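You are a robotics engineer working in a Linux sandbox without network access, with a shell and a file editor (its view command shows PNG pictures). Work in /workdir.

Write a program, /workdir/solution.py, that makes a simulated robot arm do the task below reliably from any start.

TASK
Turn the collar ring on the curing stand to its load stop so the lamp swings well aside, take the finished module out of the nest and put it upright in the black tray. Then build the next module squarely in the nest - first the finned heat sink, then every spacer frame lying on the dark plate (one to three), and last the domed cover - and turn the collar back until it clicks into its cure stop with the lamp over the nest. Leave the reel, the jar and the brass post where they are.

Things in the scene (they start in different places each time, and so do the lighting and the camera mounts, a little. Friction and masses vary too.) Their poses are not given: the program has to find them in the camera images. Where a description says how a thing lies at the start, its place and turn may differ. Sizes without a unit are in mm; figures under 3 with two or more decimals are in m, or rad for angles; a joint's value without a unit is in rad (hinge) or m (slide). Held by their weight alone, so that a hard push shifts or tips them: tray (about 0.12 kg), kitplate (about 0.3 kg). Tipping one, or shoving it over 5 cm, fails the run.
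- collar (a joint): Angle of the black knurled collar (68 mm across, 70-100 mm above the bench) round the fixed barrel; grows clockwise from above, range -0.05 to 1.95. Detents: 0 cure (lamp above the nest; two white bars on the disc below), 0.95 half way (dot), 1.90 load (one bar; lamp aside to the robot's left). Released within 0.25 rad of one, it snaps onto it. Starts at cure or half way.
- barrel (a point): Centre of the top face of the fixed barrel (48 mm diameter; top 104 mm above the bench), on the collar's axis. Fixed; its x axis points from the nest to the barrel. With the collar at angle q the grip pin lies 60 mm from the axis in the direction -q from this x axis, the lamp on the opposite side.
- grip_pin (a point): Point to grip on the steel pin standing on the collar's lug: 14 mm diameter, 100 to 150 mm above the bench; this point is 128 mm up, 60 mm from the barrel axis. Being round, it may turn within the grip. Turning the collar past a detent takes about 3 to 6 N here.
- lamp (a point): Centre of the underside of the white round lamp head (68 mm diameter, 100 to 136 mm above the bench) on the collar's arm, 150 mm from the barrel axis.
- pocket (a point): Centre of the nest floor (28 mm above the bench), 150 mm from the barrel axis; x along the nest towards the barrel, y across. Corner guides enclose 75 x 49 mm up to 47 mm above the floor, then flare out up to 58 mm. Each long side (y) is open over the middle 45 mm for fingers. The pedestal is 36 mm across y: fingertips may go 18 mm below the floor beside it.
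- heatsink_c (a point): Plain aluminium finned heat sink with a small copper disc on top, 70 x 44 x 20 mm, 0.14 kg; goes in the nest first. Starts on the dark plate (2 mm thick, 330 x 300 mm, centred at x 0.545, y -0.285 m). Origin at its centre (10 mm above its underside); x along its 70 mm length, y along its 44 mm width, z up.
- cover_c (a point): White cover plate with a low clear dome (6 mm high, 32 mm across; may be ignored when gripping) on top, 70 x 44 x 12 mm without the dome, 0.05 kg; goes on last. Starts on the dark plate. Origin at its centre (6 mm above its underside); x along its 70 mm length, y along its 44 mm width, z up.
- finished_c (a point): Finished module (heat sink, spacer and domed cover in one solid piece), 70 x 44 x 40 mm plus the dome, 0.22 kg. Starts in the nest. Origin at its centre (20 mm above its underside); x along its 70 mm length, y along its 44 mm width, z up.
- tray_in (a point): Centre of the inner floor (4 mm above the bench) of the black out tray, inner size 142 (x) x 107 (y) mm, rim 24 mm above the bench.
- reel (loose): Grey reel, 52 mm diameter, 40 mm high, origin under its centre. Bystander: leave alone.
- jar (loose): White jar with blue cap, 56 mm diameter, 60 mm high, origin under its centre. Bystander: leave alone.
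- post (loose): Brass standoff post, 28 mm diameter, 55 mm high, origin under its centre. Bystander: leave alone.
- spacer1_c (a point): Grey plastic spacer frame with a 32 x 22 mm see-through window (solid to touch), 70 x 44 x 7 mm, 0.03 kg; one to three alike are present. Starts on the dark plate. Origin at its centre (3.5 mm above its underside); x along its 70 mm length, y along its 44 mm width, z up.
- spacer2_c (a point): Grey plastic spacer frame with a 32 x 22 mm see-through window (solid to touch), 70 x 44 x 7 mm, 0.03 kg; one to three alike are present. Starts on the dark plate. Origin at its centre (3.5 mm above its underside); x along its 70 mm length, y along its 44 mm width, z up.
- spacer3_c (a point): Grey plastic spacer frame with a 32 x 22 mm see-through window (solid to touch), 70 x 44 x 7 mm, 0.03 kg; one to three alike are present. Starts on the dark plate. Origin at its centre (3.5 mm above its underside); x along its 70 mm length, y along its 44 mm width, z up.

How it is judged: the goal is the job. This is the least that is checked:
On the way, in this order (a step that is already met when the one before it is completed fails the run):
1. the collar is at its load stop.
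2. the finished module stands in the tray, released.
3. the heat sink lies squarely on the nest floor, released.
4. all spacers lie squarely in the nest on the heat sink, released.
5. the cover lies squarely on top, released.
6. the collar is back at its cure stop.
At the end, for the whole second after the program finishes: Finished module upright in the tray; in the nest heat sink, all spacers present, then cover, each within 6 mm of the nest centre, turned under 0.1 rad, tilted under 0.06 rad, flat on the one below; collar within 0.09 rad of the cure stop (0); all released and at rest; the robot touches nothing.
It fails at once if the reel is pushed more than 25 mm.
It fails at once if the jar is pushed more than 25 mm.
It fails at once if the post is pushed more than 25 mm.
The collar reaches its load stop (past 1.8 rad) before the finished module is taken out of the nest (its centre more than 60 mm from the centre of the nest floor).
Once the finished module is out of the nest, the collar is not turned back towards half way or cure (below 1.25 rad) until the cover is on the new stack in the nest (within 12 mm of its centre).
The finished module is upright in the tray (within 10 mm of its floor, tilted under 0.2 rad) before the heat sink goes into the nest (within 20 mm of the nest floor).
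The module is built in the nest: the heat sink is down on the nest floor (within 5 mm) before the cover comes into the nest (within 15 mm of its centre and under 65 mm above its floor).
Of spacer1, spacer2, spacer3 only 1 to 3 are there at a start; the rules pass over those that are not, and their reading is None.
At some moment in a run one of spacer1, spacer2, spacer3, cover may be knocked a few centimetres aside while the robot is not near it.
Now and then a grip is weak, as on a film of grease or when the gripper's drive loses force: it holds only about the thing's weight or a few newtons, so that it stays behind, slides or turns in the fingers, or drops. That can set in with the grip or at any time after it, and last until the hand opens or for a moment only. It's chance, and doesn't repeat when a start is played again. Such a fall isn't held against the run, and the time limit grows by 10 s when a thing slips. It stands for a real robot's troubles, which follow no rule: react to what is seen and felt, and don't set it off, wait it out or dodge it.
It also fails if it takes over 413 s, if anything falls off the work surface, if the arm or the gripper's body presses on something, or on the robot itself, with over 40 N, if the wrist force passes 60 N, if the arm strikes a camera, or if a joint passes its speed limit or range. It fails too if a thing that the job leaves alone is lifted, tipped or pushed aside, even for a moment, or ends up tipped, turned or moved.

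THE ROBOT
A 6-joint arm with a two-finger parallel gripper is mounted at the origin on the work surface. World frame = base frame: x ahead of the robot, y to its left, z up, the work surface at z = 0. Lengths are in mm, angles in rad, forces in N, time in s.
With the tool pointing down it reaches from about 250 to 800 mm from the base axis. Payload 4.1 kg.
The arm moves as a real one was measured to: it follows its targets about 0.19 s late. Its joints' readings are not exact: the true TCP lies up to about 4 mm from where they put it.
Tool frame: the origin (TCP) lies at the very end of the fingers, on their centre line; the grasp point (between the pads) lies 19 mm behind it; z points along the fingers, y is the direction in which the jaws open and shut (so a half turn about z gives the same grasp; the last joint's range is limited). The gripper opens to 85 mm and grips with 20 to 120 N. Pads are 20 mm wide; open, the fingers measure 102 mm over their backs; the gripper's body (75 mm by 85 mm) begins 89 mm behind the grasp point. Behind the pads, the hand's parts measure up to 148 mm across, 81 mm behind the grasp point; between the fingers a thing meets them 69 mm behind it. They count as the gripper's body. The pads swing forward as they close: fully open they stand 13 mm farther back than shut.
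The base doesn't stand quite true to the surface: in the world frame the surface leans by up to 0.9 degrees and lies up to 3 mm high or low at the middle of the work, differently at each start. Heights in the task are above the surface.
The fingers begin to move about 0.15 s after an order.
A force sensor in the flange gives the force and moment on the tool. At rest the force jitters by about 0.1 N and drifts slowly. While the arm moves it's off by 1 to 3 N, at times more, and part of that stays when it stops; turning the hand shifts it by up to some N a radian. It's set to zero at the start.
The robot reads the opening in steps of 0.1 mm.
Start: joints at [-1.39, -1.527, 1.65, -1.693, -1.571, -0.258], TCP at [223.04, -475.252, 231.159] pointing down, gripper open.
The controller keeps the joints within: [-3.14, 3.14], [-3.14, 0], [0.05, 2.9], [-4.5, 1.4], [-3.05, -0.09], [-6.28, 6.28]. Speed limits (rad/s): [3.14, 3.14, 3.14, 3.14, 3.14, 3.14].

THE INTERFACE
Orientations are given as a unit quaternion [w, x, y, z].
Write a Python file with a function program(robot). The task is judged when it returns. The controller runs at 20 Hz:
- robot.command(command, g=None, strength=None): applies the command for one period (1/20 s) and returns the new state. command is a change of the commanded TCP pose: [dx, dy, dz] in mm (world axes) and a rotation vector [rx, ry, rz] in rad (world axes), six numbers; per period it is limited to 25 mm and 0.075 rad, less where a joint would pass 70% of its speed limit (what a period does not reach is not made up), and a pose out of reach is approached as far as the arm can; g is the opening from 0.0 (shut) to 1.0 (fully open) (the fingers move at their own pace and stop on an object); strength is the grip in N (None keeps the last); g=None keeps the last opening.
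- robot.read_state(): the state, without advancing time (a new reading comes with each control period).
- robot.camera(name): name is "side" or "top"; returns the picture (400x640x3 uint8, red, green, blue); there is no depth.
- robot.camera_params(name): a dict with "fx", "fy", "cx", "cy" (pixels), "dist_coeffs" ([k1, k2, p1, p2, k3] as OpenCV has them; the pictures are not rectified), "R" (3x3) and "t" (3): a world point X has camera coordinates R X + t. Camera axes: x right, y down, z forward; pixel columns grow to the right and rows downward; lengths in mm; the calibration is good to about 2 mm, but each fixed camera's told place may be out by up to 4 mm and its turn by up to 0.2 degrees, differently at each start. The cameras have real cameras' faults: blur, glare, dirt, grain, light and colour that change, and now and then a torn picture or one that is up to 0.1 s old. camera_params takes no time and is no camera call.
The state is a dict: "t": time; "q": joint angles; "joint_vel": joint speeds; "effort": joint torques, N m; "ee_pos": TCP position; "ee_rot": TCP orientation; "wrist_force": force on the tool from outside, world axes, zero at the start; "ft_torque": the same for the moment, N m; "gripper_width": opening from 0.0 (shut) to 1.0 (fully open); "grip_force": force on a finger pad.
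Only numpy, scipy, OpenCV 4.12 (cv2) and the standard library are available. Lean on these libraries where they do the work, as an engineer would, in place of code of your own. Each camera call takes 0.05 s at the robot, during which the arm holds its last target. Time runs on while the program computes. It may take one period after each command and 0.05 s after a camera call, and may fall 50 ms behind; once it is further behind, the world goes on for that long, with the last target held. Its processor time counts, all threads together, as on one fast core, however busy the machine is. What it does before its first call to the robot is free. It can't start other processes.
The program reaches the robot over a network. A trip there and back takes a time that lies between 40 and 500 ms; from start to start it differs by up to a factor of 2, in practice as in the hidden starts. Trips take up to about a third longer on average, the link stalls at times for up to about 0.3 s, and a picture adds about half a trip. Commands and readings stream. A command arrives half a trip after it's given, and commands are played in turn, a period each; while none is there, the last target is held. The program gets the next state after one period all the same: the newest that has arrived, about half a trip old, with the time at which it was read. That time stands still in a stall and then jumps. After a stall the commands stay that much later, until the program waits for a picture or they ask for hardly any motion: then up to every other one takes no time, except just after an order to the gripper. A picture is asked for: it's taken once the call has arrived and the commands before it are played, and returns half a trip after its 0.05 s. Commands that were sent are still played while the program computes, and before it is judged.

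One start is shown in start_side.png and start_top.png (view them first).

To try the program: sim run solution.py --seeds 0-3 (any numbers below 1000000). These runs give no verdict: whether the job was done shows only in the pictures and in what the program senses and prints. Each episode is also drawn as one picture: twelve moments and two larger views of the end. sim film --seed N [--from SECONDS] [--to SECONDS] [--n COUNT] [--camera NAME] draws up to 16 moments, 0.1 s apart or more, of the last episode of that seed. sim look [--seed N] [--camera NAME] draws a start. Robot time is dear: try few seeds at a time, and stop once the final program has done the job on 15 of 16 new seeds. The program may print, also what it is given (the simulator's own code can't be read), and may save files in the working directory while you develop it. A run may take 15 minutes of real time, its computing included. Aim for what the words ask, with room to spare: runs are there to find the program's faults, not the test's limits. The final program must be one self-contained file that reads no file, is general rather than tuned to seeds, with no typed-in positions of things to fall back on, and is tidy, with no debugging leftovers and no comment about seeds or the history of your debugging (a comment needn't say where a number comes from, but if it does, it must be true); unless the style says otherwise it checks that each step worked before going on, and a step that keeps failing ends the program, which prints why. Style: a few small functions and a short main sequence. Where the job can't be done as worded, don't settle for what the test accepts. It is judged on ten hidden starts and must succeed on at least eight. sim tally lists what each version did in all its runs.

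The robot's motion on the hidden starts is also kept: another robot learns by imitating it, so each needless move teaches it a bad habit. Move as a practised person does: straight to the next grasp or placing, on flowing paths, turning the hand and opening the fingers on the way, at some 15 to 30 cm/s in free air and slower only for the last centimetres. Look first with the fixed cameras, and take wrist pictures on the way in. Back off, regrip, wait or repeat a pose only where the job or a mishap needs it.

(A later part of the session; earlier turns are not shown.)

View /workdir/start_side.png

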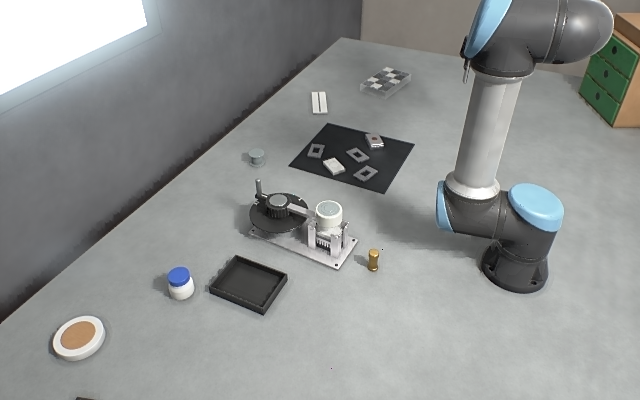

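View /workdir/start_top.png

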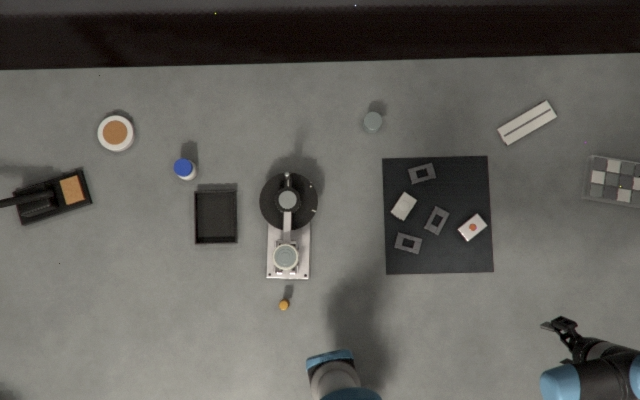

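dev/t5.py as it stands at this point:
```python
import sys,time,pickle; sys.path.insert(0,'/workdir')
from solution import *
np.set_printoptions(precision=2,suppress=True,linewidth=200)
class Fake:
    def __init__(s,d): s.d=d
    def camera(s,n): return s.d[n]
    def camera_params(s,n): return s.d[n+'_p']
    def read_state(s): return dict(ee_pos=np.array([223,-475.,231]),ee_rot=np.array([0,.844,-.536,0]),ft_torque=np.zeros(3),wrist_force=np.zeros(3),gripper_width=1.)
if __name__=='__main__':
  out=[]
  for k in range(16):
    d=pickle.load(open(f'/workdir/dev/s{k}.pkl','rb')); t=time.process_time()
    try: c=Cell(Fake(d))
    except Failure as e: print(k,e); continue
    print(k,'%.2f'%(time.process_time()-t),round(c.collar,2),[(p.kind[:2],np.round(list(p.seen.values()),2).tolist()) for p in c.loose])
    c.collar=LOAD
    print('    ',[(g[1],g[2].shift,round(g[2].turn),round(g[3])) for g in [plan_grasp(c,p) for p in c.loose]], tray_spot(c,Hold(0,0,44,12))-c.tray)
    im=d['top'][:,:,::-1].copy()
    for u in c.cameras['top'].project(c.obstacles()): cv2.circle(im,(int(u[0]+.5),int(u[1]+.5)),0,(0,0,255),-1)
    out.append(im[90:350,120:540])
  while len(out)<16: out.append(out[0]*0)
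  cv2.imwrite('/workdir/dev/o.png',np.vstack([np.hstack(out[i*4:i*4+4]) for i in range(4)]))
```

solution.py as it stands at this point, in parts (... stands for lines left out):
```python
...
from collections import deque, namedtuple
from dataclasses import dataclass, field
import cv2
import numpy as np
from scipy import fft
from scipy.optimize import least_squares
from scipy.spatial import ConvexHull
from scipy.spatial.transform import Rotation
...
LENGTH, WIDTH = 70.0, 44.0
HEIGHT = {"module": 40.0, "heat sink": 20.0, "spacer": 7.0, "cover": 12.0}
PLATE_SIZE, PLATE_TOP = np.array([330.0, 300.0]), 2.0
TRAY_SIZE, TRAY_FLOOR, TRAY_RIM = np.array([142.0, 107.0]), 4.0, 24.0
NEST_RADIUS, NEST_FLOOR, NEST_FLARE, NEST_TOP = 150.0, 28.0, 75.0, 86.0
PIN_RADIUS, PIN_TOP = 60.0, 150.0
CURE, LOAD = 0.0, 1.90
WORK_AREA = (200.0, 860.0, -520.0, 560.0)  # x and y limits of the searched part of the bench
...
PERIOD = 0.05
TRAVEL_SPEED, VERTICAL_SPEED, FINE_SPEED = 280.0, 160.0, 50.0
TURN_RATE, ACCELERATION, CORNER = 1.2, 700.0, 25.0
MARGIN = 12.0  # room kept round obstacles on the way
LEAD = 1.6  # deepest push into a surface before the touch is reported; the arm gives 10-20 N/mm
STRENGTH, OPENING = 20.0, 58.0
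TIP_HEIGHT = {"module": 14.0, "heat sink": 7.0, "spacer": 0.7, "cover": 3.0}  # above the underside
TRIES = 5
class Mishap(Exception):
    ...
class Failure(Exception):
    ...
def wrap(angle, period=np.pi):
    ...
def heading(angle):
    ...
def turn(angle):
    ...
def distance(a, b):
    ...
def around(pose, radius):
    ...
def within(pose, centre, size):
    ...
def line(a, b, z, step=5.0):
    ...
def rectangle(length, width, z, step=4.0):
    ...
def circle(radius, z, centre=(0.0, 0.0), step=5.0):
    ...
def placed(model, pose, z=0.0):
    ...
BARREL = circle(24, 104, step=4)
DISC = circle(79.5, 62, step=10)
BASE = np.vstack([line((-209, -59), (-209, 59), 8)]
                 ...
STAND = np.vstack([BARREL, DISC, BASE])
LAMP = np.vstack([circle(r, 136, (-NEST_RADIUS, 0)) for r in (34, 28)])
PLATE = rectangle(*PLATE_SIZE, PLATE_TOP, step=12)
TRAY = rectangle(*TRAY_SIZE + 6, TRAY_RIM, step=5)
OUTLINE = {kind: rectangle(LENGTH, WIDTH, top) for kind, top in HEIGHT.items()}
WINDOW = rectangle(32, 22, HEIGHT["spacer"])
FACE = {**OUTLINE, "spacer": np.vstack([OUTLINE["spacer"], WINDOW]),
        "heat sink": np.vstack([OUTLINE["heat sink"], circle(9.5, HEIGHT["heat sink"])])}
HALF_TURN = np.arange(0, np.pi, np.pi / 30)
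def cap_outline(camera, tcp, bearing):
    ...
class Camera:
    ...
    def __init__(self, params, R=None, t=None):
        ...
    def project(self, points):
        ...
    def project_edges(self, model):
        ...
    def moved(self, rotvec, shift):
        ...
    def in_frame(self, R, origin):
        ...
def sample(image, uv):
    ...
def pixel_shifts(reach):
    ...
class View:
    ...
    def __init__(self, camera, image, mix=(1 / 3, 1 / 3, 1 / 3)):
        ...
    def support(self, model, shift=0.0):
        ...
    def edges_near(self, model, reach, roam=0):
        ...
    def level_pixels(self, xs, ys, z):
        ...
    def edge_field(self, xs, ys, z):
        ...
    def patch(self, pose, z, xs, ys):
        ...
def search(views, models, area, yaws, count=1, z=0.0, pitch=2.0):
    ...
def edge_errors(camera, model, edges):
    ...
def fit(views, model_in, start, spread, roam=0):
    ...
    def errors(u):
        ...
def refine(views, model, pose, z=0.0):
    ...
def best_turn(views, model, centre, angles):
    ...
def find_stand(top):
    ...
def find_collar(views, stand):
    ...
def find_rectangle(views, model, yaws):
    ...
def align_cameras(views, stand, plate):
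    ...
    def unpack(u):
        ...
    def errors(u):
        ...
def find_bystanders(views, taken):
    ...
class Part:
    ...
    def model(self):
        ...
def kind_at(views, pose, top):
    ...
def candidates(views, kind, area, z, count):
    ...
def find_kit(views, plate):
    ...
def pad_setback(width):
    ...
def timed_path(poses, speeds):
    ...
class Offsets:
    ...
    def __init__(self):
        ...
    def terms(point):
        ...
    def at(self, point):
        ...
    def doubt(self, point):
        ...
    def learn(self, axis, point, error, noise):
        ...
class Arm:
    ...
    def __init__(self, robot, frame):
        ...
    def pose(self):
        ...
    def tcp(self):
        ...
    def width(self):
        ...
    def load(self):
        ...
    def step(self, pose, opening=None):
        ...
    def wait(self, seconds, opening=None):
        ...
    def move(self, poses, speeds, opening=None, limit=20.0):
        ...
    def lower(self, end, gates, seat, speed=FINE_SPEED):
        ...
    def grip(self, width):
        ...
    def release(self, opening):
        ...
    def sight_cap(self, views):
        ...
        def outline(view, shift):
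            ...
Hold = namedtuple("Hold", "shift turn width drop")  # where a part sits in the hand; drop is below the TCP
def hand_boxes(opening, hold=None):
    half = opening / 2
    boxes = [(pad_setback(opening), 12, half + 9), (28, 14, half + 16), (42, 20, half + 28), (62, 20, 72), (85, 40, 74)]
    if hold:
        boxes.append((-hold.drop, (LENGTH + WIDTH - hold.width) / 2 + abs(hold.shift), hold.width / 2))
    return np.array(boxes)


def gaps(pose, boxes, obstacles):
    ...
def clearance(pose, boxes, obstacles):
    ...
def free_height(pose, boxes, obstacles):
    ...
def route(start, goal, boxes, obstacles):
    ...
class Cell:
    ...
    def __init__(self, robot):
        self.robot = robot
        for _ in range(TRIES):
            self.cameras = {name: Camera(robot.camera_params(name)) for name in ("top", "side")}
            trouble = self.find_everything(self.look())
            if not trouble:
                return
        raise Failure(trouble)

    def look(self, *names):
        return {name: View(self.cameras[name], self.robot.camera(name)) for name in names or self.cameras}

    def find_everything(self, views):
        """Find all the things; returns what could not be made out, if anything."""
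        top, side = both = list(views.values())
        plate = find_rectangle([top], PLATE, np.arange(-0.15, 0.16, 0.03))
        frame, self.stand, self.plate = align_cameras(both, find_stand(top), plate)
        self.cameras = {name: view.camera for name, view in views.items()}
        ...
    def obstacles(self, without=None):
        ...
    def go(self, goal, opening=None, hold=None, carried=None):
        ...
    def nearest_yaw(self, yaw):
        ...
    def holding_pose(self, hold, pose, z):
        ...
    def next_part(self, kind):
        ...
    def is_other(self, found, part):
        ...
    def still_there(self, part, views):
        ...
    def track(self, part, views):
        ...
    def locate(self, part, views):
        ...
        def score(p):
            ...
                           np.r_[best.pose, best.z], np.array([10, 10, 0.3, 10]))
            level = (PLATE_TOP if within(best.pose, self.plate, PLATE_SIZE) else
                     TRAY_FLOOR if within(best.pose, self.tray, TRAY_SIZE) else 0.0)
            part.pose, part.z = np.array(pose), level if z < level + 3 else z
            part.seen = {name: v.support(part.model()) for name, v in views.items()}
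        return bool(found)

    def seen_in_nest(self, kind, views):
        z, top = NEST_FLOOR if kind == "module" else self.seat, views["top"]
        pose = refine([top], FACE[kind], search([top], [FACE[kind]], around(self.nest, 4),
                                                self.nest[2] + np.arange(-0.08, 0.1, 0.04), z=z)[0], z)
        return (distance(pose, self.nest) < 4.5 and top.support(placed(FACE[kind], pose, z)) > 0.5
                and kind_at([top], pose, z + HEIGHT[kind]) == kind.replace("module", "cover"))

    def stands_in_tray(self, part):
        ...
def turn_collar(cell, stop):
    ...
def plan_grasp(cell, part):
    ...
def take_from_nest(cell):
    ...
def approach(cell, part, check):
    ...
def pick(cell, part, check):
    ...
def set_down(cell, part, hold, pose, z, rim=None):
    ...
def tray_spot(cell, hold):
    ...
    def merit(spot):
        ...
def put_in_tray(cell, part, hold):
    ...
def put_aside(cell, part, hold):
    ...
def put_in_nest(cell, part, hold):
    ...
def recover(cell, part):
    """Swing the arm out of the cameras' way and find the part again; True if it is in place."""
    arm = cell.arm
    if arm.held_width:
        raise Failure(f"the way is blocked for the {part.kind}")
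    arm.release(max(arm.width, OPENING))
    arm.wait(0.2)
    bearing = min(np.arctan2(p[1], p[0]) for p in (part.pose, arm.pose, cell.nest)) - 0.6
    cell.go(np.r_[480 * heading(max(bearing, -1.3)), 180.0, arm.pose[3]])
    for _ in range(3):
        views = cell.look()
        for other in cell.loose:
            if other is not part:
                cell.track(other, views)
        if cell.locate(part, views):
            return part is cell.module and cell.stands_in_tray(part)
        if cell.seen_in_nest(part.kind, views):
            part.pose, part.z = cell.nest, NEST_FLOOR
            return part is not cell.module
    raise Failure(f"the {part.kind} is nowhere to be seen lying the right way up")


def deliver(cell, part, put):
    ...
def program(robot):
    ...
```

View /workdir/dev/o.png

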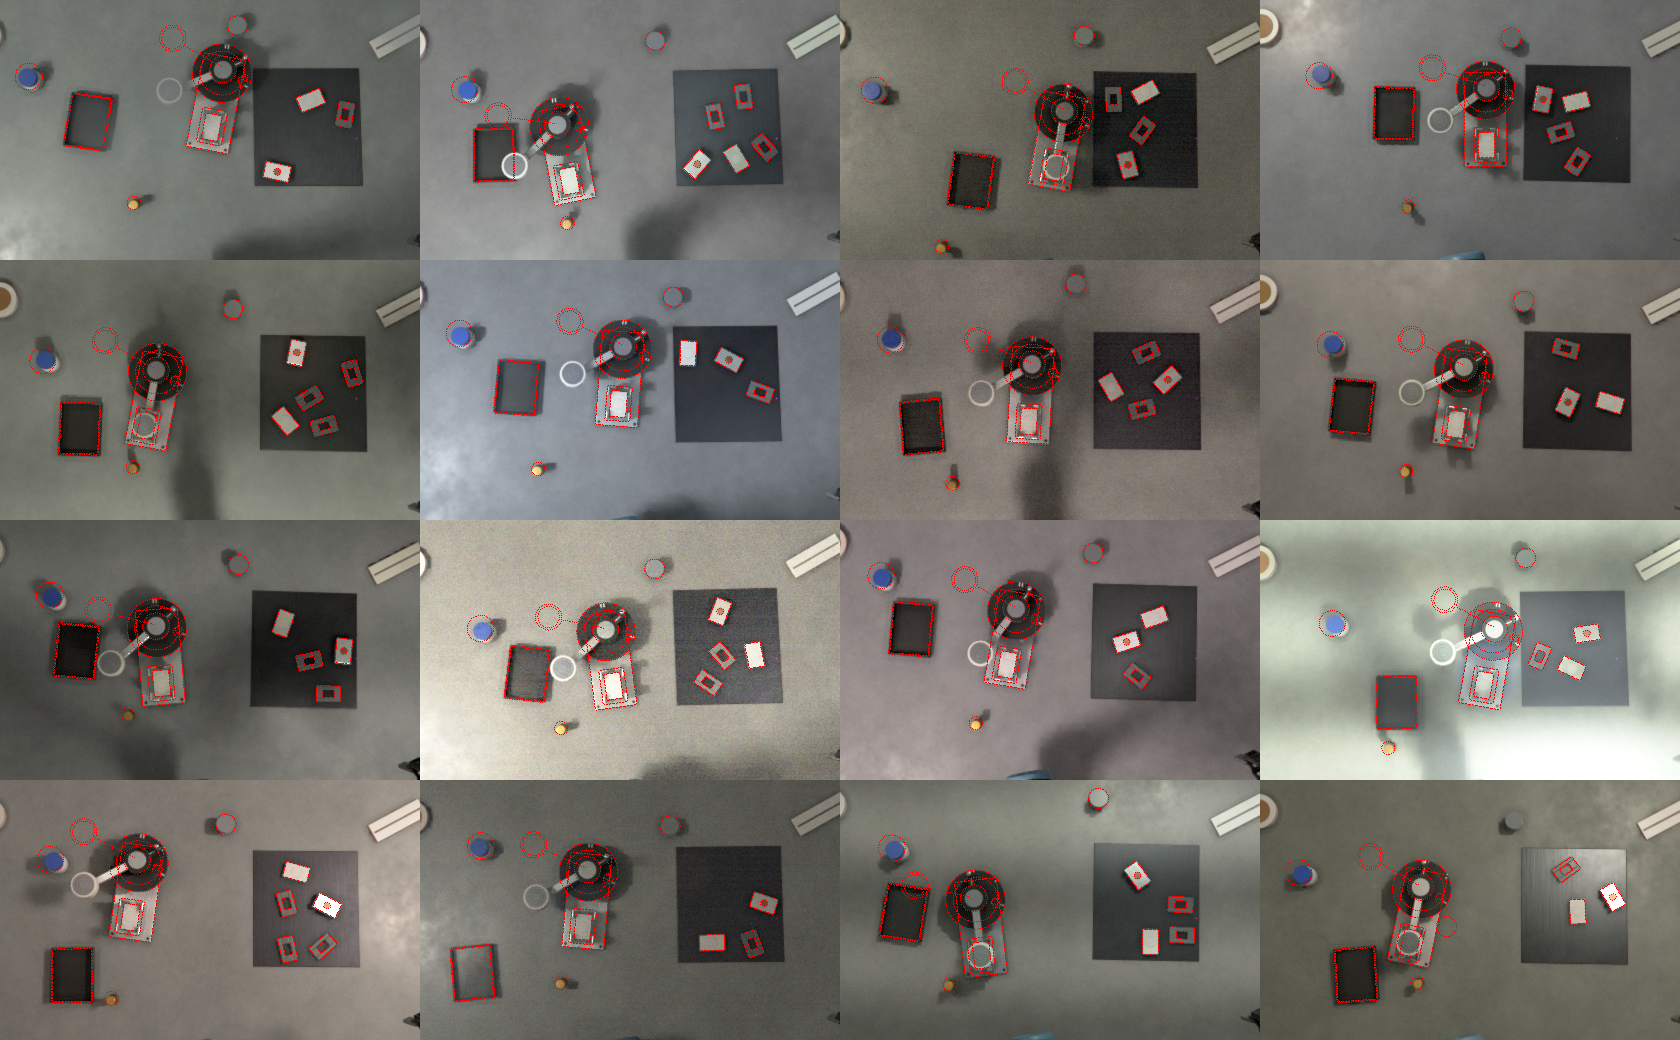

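```bash
cd /workdir/dev; cat > t6.py <<'E'
from t5 import *
d=pickle.load(open('exp1.pkl','rb')); cam=Camera(*d['cams'][1]); o=[]
for k,p,yaw,ax in (('pre',(663.5,-248,20),-1.82,1),('grip',(663.5,-248,0.9),-1.82,1),('over',(441,51.5,92.5),-3.25,0)):
    u=np.arange(-90,90,.3); h=np.arange(160,-20,-.3); dr=heading(yaw+ax*np.pi/2)
    P=np.stack(np.broadcast_arrays(p[0]+u*dr[0],p[1]+u*dr[1],p[2]+h[:,None]),-1)
    im=cv2.remap(d['IM'][k]['side'],cam.project(P).astype(np.float32),None,cv2.INTER_CUBIC)[...,::-1].copy()
    im=(255*(im/255.)**.6).astype(np.uint8)
    for a in range(-80,81,20): cv2.line(im,(int((a+90)/.3),0),(int((a+90)/.3),600),(0,0,255) if a==0 else (0,200,0),1)
    for a in range(0,161,20): cv2.line(im,(0,int((160-a)/.3)),(600,int((160-a)/.3)),(0,200,0),1); cv2.putText(im,str(a),(2,int((160-a)/.3)-2),0,.5,(0,0,255))
    o.append(im)
cv2.imwrite('o.png',np.hstack(o))
E
python3 t6.py
```

View /workdir/dev/o.png

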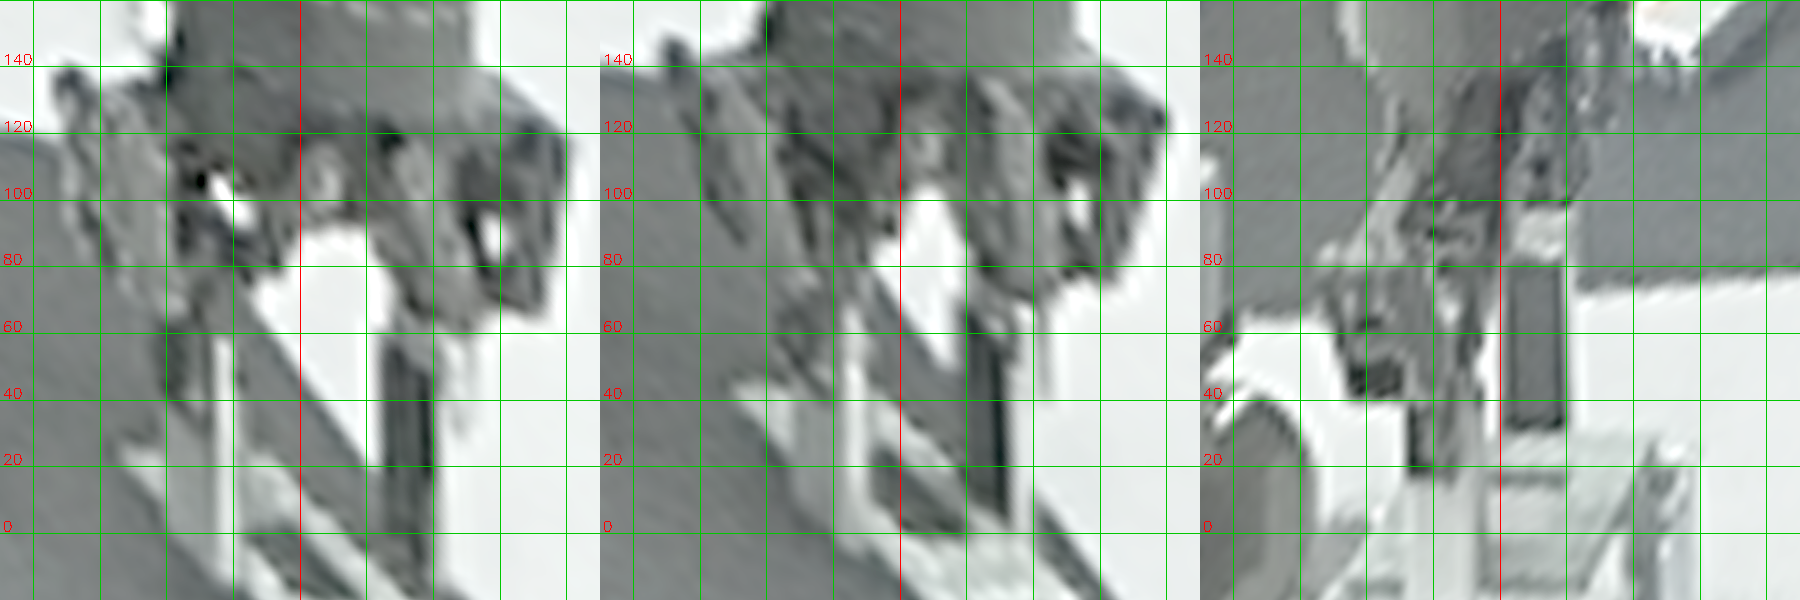

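```bash
cd /workdir; python3 - <<'E'
s=open('solution.py').read()
s=s.replace("""    boxes = [(pad_setback(opening), 12, half + 9), (28, 14, half + 16), (42, 20, half + 28), (62, 20, 72), (85, 40, 74)]
""","""    boxes = [(pad_setback(opening), 12, half + 9), (40, 14, half + 14), (54, 20, half + 24),
             (62, 20, min(half + 35, 74)), (85, 20, 74), (100, 40, 45)]
""")
open('solution.py','w').write(s)
E
OMP_NUM_THREADS=1 python3 dev/t5.py | grep -c '82.0'
cat > dev/harness.py <<'E'

import pickle as _pk
_program=program
class _Rec:
    def __init__(s,r): s.r=r; s.L=[]; s.IM=[]; s.g=None; s.hook=None
    def command(s,c,g=None,f=None):
        if g is not None: s.g=g
        if s.hook: g=s.hook(s,g)
        st=s.r.command(c,g,f); s.L.append((st['t'],*st['ee_pos'],*st['wrist_force'],*st['ft_torque'],st['gripper_width']*85,st['grip_force'],*c,s.g or 1)); return st
    def read_state(s): return s.r.read_state()
    def camera_params(s,n): return s.r.camera_params(n)
    def camera(s,n):
        im=s.r.camera(n); s.IM.append((s.r.read_state()['t'],n,im,s.r.read_state())); return im
HOOK=None
def program(robot):
    np.set_printoptions(precision=1,suppress=True,linewidth=200)
    R=_Rec(robot); R.hook=HOOK; T=lambda:'%5.1f'%robot.read_state()['t']; C={}
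    def spy(o,n,fmt):
        f=getattr(o,n) if o else globals()[n]
        def g(*a,**k):
            i=len(R.L); r=f(*a,**k); m=fmt(a,k,r,np.array(R.L[i:]))
            if m: print(T(),n,m)
            return r
        setattr(o,n,g) if o else globals().__setitem__(n,g)
    spy(Offsets,'learn',lambda a,k,r,L:'ax%d err %.1f -> %s'%(a[1],a[3],a[0].at(a[2])[:3]))
    spy(Arm,'lower',lambda a,k,r,L:len(L) and 'end %.1f gates %s -> %s  dur %.1f lat %.1f Fz %.1f'%(a[1],np.array(a[2]),r and round(r,1),len(L)*.05,np.abs(L[:,7:9]-L[0,7:9]).max()/.27,L[:,6].max()))
    spy(Arm,'grip',lambda a,k,r,L:'w %.1f f %.1f load %s dur %.1f'%(L[-1,10],L[-1,11],a[0].load,len(L)*.05))
    def sd(a,k,r,L): return '%s err %.1f'%(a[1].kind,r)
    spy(None,'set_down',sd)
    spy(Cell,'find_everything',lambda a,k,r,L:C.update(c=a[0]) or '%s %s q %.2f'%(r,[p.kind for p in a[0].loose],a[0].collar))
    tr=Cell.track
    def track(s,p,v):
        b=p.pose; r=tr(s,p,v)
        if not r or b is not p.pose: print(T(),'track',p.kind,list(v),r,b,p.pose)
        return r
    Cell.track=track
    spy(Cell,'locate',lambda a,k,r,L:'%s %s'%(r,a[1]))
    spy(Cell,'seen_in_nest',lambda a,k,r,L:'%s'%r)
    try: _program(R)
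    finally:
        c=C['c']; tag='%.3f'%robot.camera_params('top')['t'][0]; print(T(),'tag',tag)
        v=c.look(); m=c.module
        if m.pose is not c.nest: print('module off',refine(list(v.values()),FACE['module'],m.pose,m.z)-m.pose)
        _pk.dump(dict(L=np.array(R.L),IM=R.IM,P={n:robot.camera_params(n) for n in ('top','side')},cams={n:(k.params,k.R,k.t) for n,k in c.cameras.items()},frame=(c.arm.lean,c.arm.origin),nest=c.nest,stand=c.stand),open('/workdir/dev/r_%s.pkl'%tag,'wb'))
E
cat > dev/go.sh <<'E'
cd /workdir; cat solution.py dev/harness.py $2 > dev/run.py; sim run dev/run.py --seeds $1 > dev/last.log 2>&1; cat dev/last.log >> dev/all.log
python3 - <<'P'
import re,os
for b in open('/workdir/dev/last.log').read().split('\nseed '):
    m=re.match(r'(?:seed )?(\d+):.*tag (\S+)',b,re.S)
    if m: os.rename(f'/workdir/dev/r_{m[2]}.pkl',f'/workdir/dev/r{m[1]}.pkl')
P
cat dev/last.log
E
bash dev/go.sh 1-2
```

```text
1
seed 1: ran (80.57 s, 0.95 s of it while the program computed)
  peaks (forces smoothed over 0.04 s; joint_speed as a share of its limit): {'wrist_N': 21.24, 'joint_speed': 0.39}
  printed:
      1.6 find_everything None ['cover', 'spacer', 'heat sink', 'spacer', 'spacer'] q 0.96
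      7.1 learn ax0 err 0.6 -> [0.6 0.  0. ]
      7.1 learn ax1 err -3.7 -> [ 0.6 -3.6  0. ]
      7.1 learn ax2 err 3.7 -> [ 0.6 -3.6  3.4]
     10.0 grip w 42.7 f 22.7 load [-1.   0.2  5.6] dur 0.7
     13.9 lower end 10.0 gates [43.1 43.1 20.5] -> 17.5  dur 2.1 lat 1.5 Fz 5.1
     13.9 set_down module err 1.8
     17.7 learn ax0 err -0.4 -> [ 0.2 -3.4  3.2]
     17.7 learn ax1 err -1.3 -> [ 0.2 -4.5  3.2]
     18.4 lower end 6.7 gates [1.8] -> None  dur 0.1 lat 0.0 Fz 1.2
     19.2 grip w 42.3 f 22.1 load [-0.7  0.7  5.6] dur 0.7
     24.5 lower end 27.5 gates [105.1  47.1  36.9] -> 33.3  dur 3.4 lat 1.4 Fz 6.3
     24.5 set_down heat sink err 0.5
     31.0 lower end -11.6 gates [2.] -> -4.2  dur 2.5 lat 1.8 Fz 7.5
     31.2 learn ax2 err -0.9 -> [ 0.2 -4.5  2.4]
     31.9 grip w 42.2 f 21.2 load [ 0.1 -0.1  0. ] dur 0.7
     38.0 lower end 41.5 gates [92.1 54.1 50.3] -> 45.2  dur 3.8 lat 1.7 Fz 8.1
     38.0 set_down spacer err -1.2
     38.5 learn ax2 err -1.2 -> [ 0.5 -3.8  2.1]
     43.6 lower end -8.8 gates [-0.8] -> -3.0  dur 1.2 lat 1.5 Fz 6.4
     43.8 learn ax2 err 0.3 -> [ 0.1 -4.6  2.6]
     44.5 grip w 42.2 f 21.4 load [ 0.2 -0.1  0.6] dur 0.7
     50.3 lower end 49.8 gates [92.1 61.1 56. ] -> 53.1  dur 3.1 lat 2.0 Fz 9.9
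     50.3 set_down spacer err -0.3
     50.7 learn ax2 err -0.3 -> [ 0.5 -3.8  1.9]
     56.0 lower end -9.1 gates [-0.5] -> -3.4  dur 1.5 lat 2.3 Fz 8.8
     56.1 learn ax2 err -0.1 -> [ 0.1 -4.8  2.2]
     56.8 grip w 42.2 f 21.2 load [ 0.1 -0.2  0.2] dur 0.7
     62.3 lower end 57.1 gates [92.1 68.1 62.7] -> 60.3  dur 2.8 lat 1.5 Fz 6.5
     62.3 set_down spacer err -0.1
     62.8 learn ax2 err -0.1 -> [ 0.5 -3.8  1.9]
     67.0 grip w 42.3 f 21.3 load [-1.1  1.   5.6] dur 0.7
     71.9 lower end 66.5 gates [97.1 80.1 71.9] -> 70.2  dur 2.5 lat 2.2 Fz 10.6
     71.9 set_down cover err 0.5
     77.4 learn ax0 err 0.5 -> [ 0.8 -3.6  2.4]
     77.4 learn ax1 err 1.0 -> [ 0.8 -3.1  2.4]
     77.4 learn ax2 err 2.6 -> [ 0.8 -3.1  2.8]
    done
     78.3 tag 52.914
    module off [-2.7  1.7  0. ]
seed 2: ran (77.96 s, 3.56 s of it while the program computed)
  peaks (forces smoothed over 0.04 s; joint_speed as a share of its limit): {'wrist_N': 29.93, 'joint_speed': 0.39}
  printed:
      1.4 find_everything None ['cover', 'spacer', 'heat sink', 'spacer'] q -0.02
      7.3 learn ax0 err -7.5 -> [-7.3  0.   0. ]
      7.3 learn ax1 err -3.2 -> [-7.3 -3.1  0. ]
      7.3 learn ax2 err 0.9 -> [-7.3 -3.1  0.8]
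     10.2 grip w 42.7 f 22.7 load [-0.6  0.3  4.3] dur 0.7
     14.4 lower end 9.6 gates [43.1 43.1 20.8] -> 16.6  dur 2.5 lat 1.3 Fz 4.5
     14.4 set_down module err 0.9
    heat sink: the hand met something on its way
     20.2 locate True Part(kind='heat sink', pose=array([ 448.6, -228.6,    0.3]), z=2.0, seen={'top': np.float64(0.9610601051159671), 'side': np.float64(0.8827549971836756)})
     22.4 lower end 6.7 gates [1.] -> None  dur 0.1 lat 0.0 Fz 0.9
     23.2 grip w 42.4 f 22.1 load [-1.  1.  7.] dur 0.6
     28.2 lower end 27.5 gates [105.1  47.1  36.9] -> 32.9  dur 3.7 lat 1.5 Fz 8.1
     28.2 set_down heat sink err 0.2
     31.5 track spacer ['side'] False [ 635.1 -191.2    0. ] [ 635.1 -191.2    0. ]
    spacer: it is not where it was
     36.7 locate True Part(kind='spacer', pose=array([ 634.4, -190.5,    0. ]), z=np.float64(5.402503738914737), seen={'top': np.float64(0.939720602414105), 'side': np.float64(0.46848497798275185)})
     44.0 lower end -7.1 gates [12.3] -> -2.0  dur 5.1 lat 2.4 Fz 8.7
     44.9 grip w 42.2 f 21.0 load [ 0.3 -0.2  0.8] dur 0.7
     50.4 lower end 41.2 gates [92.1 54.1 50.6] -> 47.1  dur 3.3 lat 1.4 Fz 8.5
     50.4 set_down spacer err 0.7
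     50.8 learn ax2 err 0.7 -> [-7.2 -3.1  1.3]
     54.9 lower end -10.0 gates [0.4] -> -2.3  dur 1.4 lat 1.9 Fz 6.8
     55.1 learn ax2 err 1.0 -> [-7.4 -3.2  2.1]
     55.7 grip w 42.2 f 21.2 load [ 0.3 -0.2  0.5] dur 0.7
     60.4 lower end 49.9 gates [92.1 61.1 55.9] -> 53.4  dur 2.9 lat 1.1 Fz 7.1
     60.4 set_down spacer err 0.0
     60.9 track cover ['top'] True [ 656.3 -281.6    2.1] [ 630.  -248.4    2.1]
     60.9 learn ax2 err 0.0 -> [-7.2 -3.1  1.5]
     64.8 grip w 42.2 f 21.8 load [-0.7  0.4  4.5] dur 0.7
     69.5 lower end 59.4 gates [97.1 73.1 65. ] -> 62.8  dur 2.6 lat 5.2 Fz 11.1
     69.5 set_down cover err 0.1
     74.8 learn ax0 err 1.7 -> [-6.4 -3.1  1.6]
     74.8 learn ax1 err -0.5 -> [-6.4 -3.4  1.6]
     74.8 learn ax2 err 0.3 -> [-6.4 -3.4  1.7]
    done
     75.8 tag 20.520
    module off [-0.7  1.9  0. ]
seed 1 drawn, picture: /workdir/pics/film_21_1.png
seed 2 drawn, picture: /workdir/pics/film_21_2.png
2 run
```

View /workdir/pics/film_21_2.png

```bash
cd /workdir; cat > dev/pl.py <<'E'
import sys,pickle,numpy as np
d=pickle.load(open(f'/workdir/dev/r{sys.argv[1]}.pkl','rb')); L=d['L']; a,b=map(float,sys.argv[2:4]); k=int(sys.argv[4]) if len(sys.argv)>4 else 1
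for r in L[(L[:,0]>=a)&(L[:,0]<=b)][::k]: print('%6.2f ee %6.1f %6.1f %6.1f F %5.1f %5.1f %5.1f M %5.2f %5.2f %5.2f w %4.1f g %4.1f d %5.1f %5.1f %5.1f %5.2f %5.2f %5.2f g %.2f'%tuple(r))
E
python3 dev/pl.py 2 14.2 17.5; sim film --seed 2 --from 14 --to 18 --n 8
```

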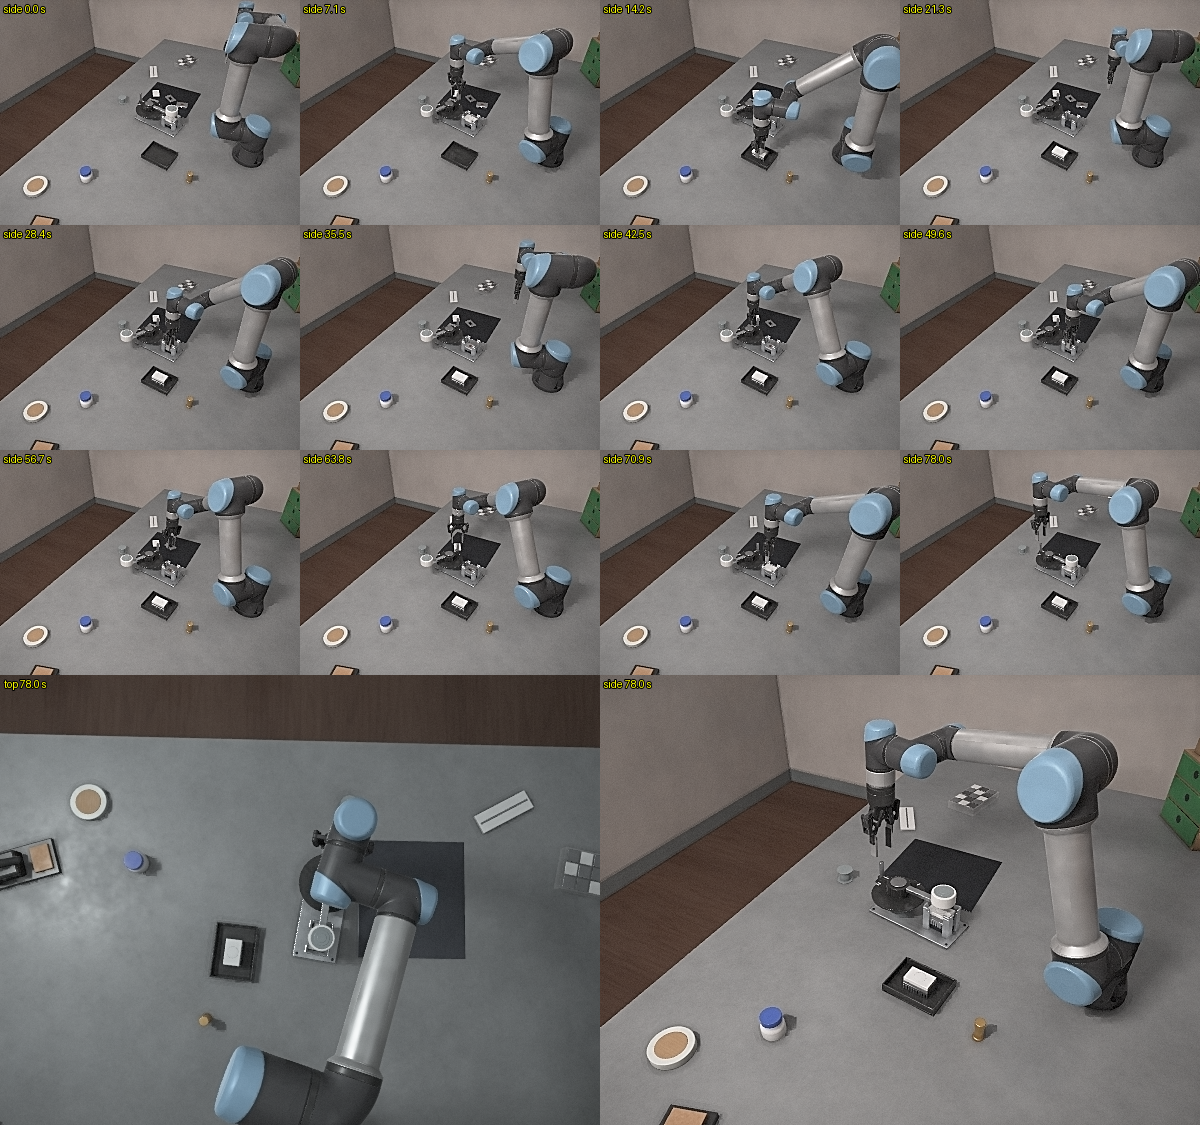

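```text
 14.25 ee  390.3  204.5   18.0 F  -1.7  -0.3  -2.0 M -0.02 -0.01  0.02 w 42.7 g 22.1 d   0.0   0.0  -0.2  0.00  0.00  0.00 g 0.35
 14.30 ee  390.3  204.5   17.8 F  -1.8   0.1  -1.7 M -0.01 -0.01  0.03 w 42.7 g 22.1 d   0.0   0.0  -0.4  0.00  0.00  0.00 g 0.35
 14.35 ee  390.4  204.5   17.7 F  -2.8  -0.3   0.1 M -0.01  0.05  0.04 w 42.7 g 22.3 d   0.0   0.0  -0.2  0.00  0.00  0.00 g 0.35
 14.41 ee  390.5  204.6   17.6 F  -2.8  -0.7   3.5 M -0.02  0.22  0.05 w 42.7 g 22.6 d   0.0   0.0  -0.1  0.00  0.00  0.00 g 0.35
 14.43 ee  390.5  204.6   17.6 F  -3.7  -0.7   4.5 M -0.03  0.33  0.04 w 42.7 g 22.7 d   0.0   0.0  -0.0  0.00  0.00  0.00 g 0.35
 14.43 ee  390.5  204.6   17.6 F  -3.7  -0.7   4.5 M -0.03  0.33  0.04 w 42.7 g 22.7 d  -0.0  -0.0   1.6  0.00  0.00  0.00 g 0.35
 14.48 ee  390.7  204.6   17.6 F  -4.2  -0.8   7.5 M -0.03  0.47  0.05 w 42.7 g 23.0 d  -0.0  -0.0   0.0  0.00  0.00  0.00 g 0.68
 14.60 ee  391.0  204.7   17.5 F  -5.7  -0.7  16.3 M -0.16  1.02  0.04 w 42.7 g 23.8 d  -0.0  -0.0   0.0  0.00  0.00  0.00 g 0.68
 14.64 ee  391.2  204.7   17.5 F  -6.5  -0.6  19.6 M -0.22  1.25  0.05 w 42.7 g 24.1 d  -0.0  -0.0   0.0  0.00  0.00  0.00 g 0.68
 14.69 ee  391.3  204.7   17.4 F  -7.0  -1.3  22.7 M -0.28  1.47  0.05 w 42.7 g 24.4 d  -0.0  -0.0   0.0  0.00  0.00  0.00 g 0.68
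 14.70 ee  391.3  204.8   17.4 F  -7.1  -1.5  23.3 M -0.30  1.49  0.06 w 42.7 g 24.4 d  -0.0  -0.0   0.0  0.00  0.00  0.00 g 0.68
 14.75 ee  391.5  204.8   17.4 F  -7.0  -1.7  24.3 M -0.30  1.57  0.04 w 42.7 g 24.5 d  -0.0  -0.0   0.9  0.00  0.00  0.00 g 0.68
 14.84 ee  391.3  204.7   17.5 F  -0.7  -0.2   5.8 M  0.15 -0.42  0.03 w 42.7 g 22.8 d   0.5   0.1   0.5  0.00  0.00  0.00 g 0.68
 14.90 ee  391.1  204.7   17.6 F  -1.7  -0.1  -0.8 M -0.03 -0.16  0.03 w 43.3 g 12.6 d   0.5   0.1   0.5  0.00  0.00  0.00 g 0.68
 14.94 ee  390.6  204.6   17.4 F  -2.4  -0.5  -0.4 M -0.03  0.01  0.03 w 48.6 g  0.0 d  -0.0  -0.0   0.0  0.00  0.00  0.00 g 0.68
 14.97 ee  390.6  204.6   17.4 F  -2.5  -0.1   0.1 M -0.02 -0.01  0.03 w 52.3 g  0.0 d  -0.0  -0.0   0.0  0.00  0.00  0.00 g 0.68
 15.02 ee  390.5  204.6   17.5 F  -2.6  -0.1  -0.2 M -0.02 -0.01  0.03 w 57.7 g  0.0 d  -0.0  -0.0   0.0  0.00  0.00  0.00 g 0.68
 15.07 ee  390.5  204.6   17.6 F  -2.5   0.2  -0.2 M -0.01 -0.01  0.04 w 58.0 g  0.0 d  -0.0  -0.0   0.0  0.00  0.00  0.00 g 0.68
 15.15 ee  390.5  204.6   17.9 F  -3.0   0.1   0.3 M -0.01 -0.01  0.06 w 58.0 g  0.0 d  -0.0  -0.0   0.0  0.00  0.00  0.00 g 0.68
 15.19 ee  390.6  204.6   18.2 F  -3.0  -0.2  -0.2 M -0.01 -0.02  0.05 w 58.0 g  0.0 d  -0.0  -0.0   0.0  0.00  0.00  0.00 g 0.68
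 15.22 ee  390.7  204.6   18.4 F  -2.7  -0.2  -0.3 M -0.02 -0.02  0.05 w 58.0 g  0.0 d  -0.0  -0.0   0.0  0.00  0.00  0.00 g 0.68
 15.27 ee  390.9  204.7   18.7 F  -2.6  -0.5  -0.3 M -0.02 -0.01  0.03 w 58.0 g  0.0 d  -0.0  -0.0   0.0  0.00  0.00  0.00 g 0.68
 15.34 ee  391.2  204.7   19.1 F  -2.2  -0.0  -0.1 M -0.02 -0.01  0.03 w 58.0 g  0.0 d  -0.0  -0.0   0.0  0.00  0.00  0.00 g 0.68
 15.40 ee  391.3  204.7   19.2 F  -2.2  -0.1   0.4 M -0.01 -0.01  0.04 w 58.0 g  0.0 d  -0.0  -0.0   0.0  0.00  0.00  0.00 g 0.68
 15.45 ee  391.4  204.7   19.3 F  -2.0  -0.3   0.5 M -0.01 -0.01  0.03 w 58.0 g  0.0 d  -0.0  -0.0   0.0  0.00  0.00  0.00 g 0.68
 15.50 ee  391.4  204.8   19.4 F  -2.4   0.3   0.5 M -0.02 -0.03  0.04 w 58.0 g  0.0 d  -0.0  -0.0   0.0  0.00  0.00  0.00 g 0.68
 15.53 ee  391.4  204.8   19.4 F  -2.3  -0.0   0.5 M -0.02 -0.01  0.04 w 58.0 g  0.0 d  -0.0  -0.0   0.0  0.00  0.00  0.00 g 0.68
 15.57 ee  391.4  204.8   19.4 F  -2.4   0.6   0.5 M -0.03 -0.01  0.03 w 58.0 g  0.0 d  -0.0  -0.0   0.0  0.00  0.00  0.00 g 0.68
 15.64 ee  391.4  204.8   19.4 F  -2.5   0.0   0.6 M -0.01 -0.02  0.04 w 58.0 g  0.0 d  -0.0  -0.0   0.0  0.00  0.00  0.00 g 0.68
 15.69 ee  391.4  204.8   19.4 F  -2.3   0.1   0.3 M -0.02 -0.03  0.02 w 58.0 g  0.0 d  -0.0  -0.0   0.0  0.00  0.00  0.00 g 0.68
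 15.75 ee  391.4  204.8   19.4 F  -2.7   0.1   0.2 M  0.00 -0.03  0.04 w 58.0 g  0.0 d  -0.0  -0.0   0.0  0.00  0.00  0.00 g 0.68
 15.80 ee  391.5  204.7   19.4 F  -2.3   0.1   0.5 M -0.02 -0.02  0.04 w 58.0 g  0.0 d  -0.0  -0.0   0.9  0.00  0.00  0.00 g 0.68
 15.85 ee  391.5  204.8   19.4 F  -2.6  -0.0   0.5 M -0.02 -0.02  0.04 w 58.0 g  0.0 d  -0.0  -0.0   2.6  0.00  0.00  0.00 g 0.68
 15.88 ee  391.5  204.8   19.4 F  -2.8   0.1   0.2 M  0.01 -0.02  0.04 w 58.0 g  0.0 d  -0.0  -0.0   4.3  0.00  0.00  0.00 g 0.68
 15.93 ee  391.4  204.8   19.4 F  -2.4  -0.4   0.5 M -0.02 -0.00  0.03 w 58.0 g  0.0 d  -0.0  -0.1   6.1  0.00  0.00  0.00 g 0.68
 16.00 ee  391.5  204.7   19.4 F  -2.7   0.2   0.0 M -0.02 -0.03  0.03 w 58.0 g  0.0 d  -0.0  -0.1   7.7  0.00  0.00  0.00 g 0.68
 16.05 ee  391.4  204.7   19.4 F  -2.5   0.2   0.3 M -0.02 -0.03  0.05 w 58.0 g  0.0 d  -0.1  -0.4   8.0  0.00  0.00  0.00 g 0.68
 16.10 ee  391.4  204.7   19.5 F  -2.5   0.3   0.2 M -0.01 -0.00  0.03 w 58.0 g  0.0 d  -0.5  -1.9   7.7  0.00  0.00  0.00 g 0.68
 16.15 ee  391.4  204.7   20.0 F  -2.4  -0.4  -0.6 M -0.02 -0.01  0.03 w 58.0 g  0.0 d  -1.1  -3.9   6.5  0.00  0.00  0.00 g 0.68
 16.20 ee  391.3  204.7   21.3 F  -2.0  -0.6  -0.8 M -0.02 -0.02  0.03 w 58.0 g  0.0 d  -1.6  -5.9   4.8  0.00  0.00  0.00 g 0.68
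 16.23 ee  391.3  204.7   22.8 F  -1.4  -1.4  -0.8 M -0.01 -0.02  0.02 w 58.0 g  0.0 d  -1.9  -7.1   2.9  0.00  0.00  0.00 g 0.68
 16.28 ee  391.3  204.6   26.0 F  -1.7  -0.6  -1.3 M -0.03 -0.01  0.03 w 58.0 g  0.0 d  -2.1  -7.7   1.5  0.00  0.00  0.00 g 0.68
 16.35 ee  391.3  204.5   32.5 F  -1.1  -0.4  -0.1 M -0.00 -0.01  0.04 w 58.0 g  0.0 d  -2.5  -9.2   1.5  0.00  0.00  0.00 g 0.68
 16.40 ee  391.3  204.2   38.6 F  -1.1  -0.4  -0.9 M  0.03 -0.03  0.02 w 58.0 g  0.0 d  -2.9 -10.8   1.8  0.00  0.00  0.00 g 0.68
 16.45 ee  391.1  203.2   45.2 F  -2.4   0.0  -1.1 M  0.06 -0.03  0.04 w 58.0 g  0.0 d  -3.4 -12.5   2.1  0.00  0.00  0.00 g 0.68
 16.50 ee  390.7  201.1   51.8 F  -1.4   0.1  -0.7 M  0.05 -0.04  0.03 w 58.0 g  0.0 d  -3.6 -13.3   2.2  0.00  0.00  0.00 g 0.68
 16.53 ee  390.1  199.0   55.8 F  -2.5  -0.0   0.1 M  0.08 -0.05  0.04 w 58.0 g  0.0 d  -3.6 -13.3   2.2  0.00  0.00  0.00 g 0.68
 16.58 ee  389.0  194.6   61.1 F  -2.1   0.3  -0.1 M  0.05 -0.04  0.04 w 58.0 g  0.0 d  -3.6 -13.3   2.2  0.00  0.00  0.00 g 0.68
 16.65 ee  386.9  186.9   66.4 F  -1.5   0.2   0.2 M  0.07 -0.03  0.02 w 58.0 g  0.0 d  -3.6 -13.3   2.2  0.00  0.00  0.00 g 0.68
 16.70 ee  385.0  179.5   69.5 F  -3.0   0.7   0.4 M  0.08 -0.03  0.03 w 58.0 g  0.0 d  -3.6 -13.3   2.2  0.00  0.00  0.00 g 0.68
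 16.73 ee  383.5  173.9   71.2 F  -3.1  -0.3   0.3 M  0.08 -0.03  0.04 w 58.0 g  0.0 d  -3.6 -13.3   2.2  0.00  0.00  0.00 g 0.68
 16.78 ee  381.0  164.3   73.7 F  -3.4  -0.5  -0.7 M  0.08 -0.03  0.03 w 58.0 g  0.0 d  -3.6 -13.3   2.2  0.00  0.00  0.00 g 0.68
 16.79 ee  380.6  162.5   74.1 F  -2.4  -0.2  -0.7 M  0.06 -0.04  0.03 w 58.0 g  0.0 d  -3.6 -13.3   2.2  0.00  0.00  0.00 g 0.68
 16.79 ee  380.6  162.5   74.1 F  -2.4  -0.2  -0.7 M  0.06 -0.04  0.03 w 58.0 g  0.0 d  -3.6 -13.3   2.2  0.00  0.00  0.00 g 0.68
 16.95 ee  370.9  124.9   81.4 F  -1.3  -0.5   0.2 M  0.01 -0.03  0.03 w 58.0 g  0.0 d  -3.6 -13.3   2.2  0.00  0.00  0.00 g 0.68
 16.98 ee  369.2  118.5   82.5 F  -1.8  -0.1  -0.8 M -0.02 -0.02  0.04 w 58.0 g  0.0 d  -3.6 -13.3   2.2  0.00  0.00  0.00 g 0.68
 17.02 ee  365.9  106.0   84.7 F  -1.3  -1.6  -0.0 M -0.24  0.02  0.03 w 58.0 g  0.0 d  -3.6 -13.3   2.2  0.00  0.00  0.00 g 0.68
 17.09 ee  362.4   93.6   86.8 F  -2.6  -0.2   0.2 M -0.20  0.02  0.03 w 58.0 g  0.0 d  -3.6 -13.3   2.2  0.00  0.00  0.00 g 0.68
 17.14 ee  360.3   86.7   87.9 F  -3.0   1.2  -0.7 M  0.05 -0.03  0.05 w 58.0 g  0.0 d  -3.6 -13.3   2.2  0.00  0.00  0.00 g 0.68
 17.19 ee  358.0   78.7   89.2 F  -2.9   0.4  -0.3 M  0.09 -0.04  0.04 w 58.0 g  0.0 d  -3.6 -13.3   2.2  0.00  0.00  0.00 g 0.68
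 17.19 ee  358.0   78.7   89.2 F  -2.9   0.4  -0.3 M  0.09 -0.04  0.04 w 58.0 g  0.0 d  -3.6 -13.3   2.2  0.00  0.00  0.00 g 0.68
 17.29 ee  352.6   58.3   92.6 F  -2.0   0.9  -0.2 M  0.03 -0.02  0.04 w 58.0 g  0.0 d  -3.6 -13.3   2.2  0.00  0.00  0.00 g 0.68
 17.32 ee  350.6   50.4   93.9 F  -2.2   1.4   0.2 M  0.03 -0.04  0.03 w 58.0 g  0.0 d  -3.6 -13.3   2.2  0.00  0.00  0.00 g 0.68
 17.39 ee  346.4   34.0   96.6 F  -2.0   1.0  -0.2 M -0.02 -0.02  0.01 w 58.0 g  0.0 d  -3.6 -13.3   2.2  0.00  0.00  0.00 g 0.68
 17.44 ee  343.1   21.2   98.8 F  -2.6   0.1  -2.0 M -0.01 -0.02  0.04 w 58.0 g  0.0 d  -3.6 -13.3   2.2  0.00  0.00  0.00 g 0.68
 17.48 ee  340.3   10.4  100.7 F  -2.0  -0.4  -1.0 M -0.02 -0.02  0.03 w 58.0 g  0.0 d  -3.6 -13.3   2.2  0.00  0.00  0.00 g 0.68
picture: /workdir/pics/part_0_2.png
```

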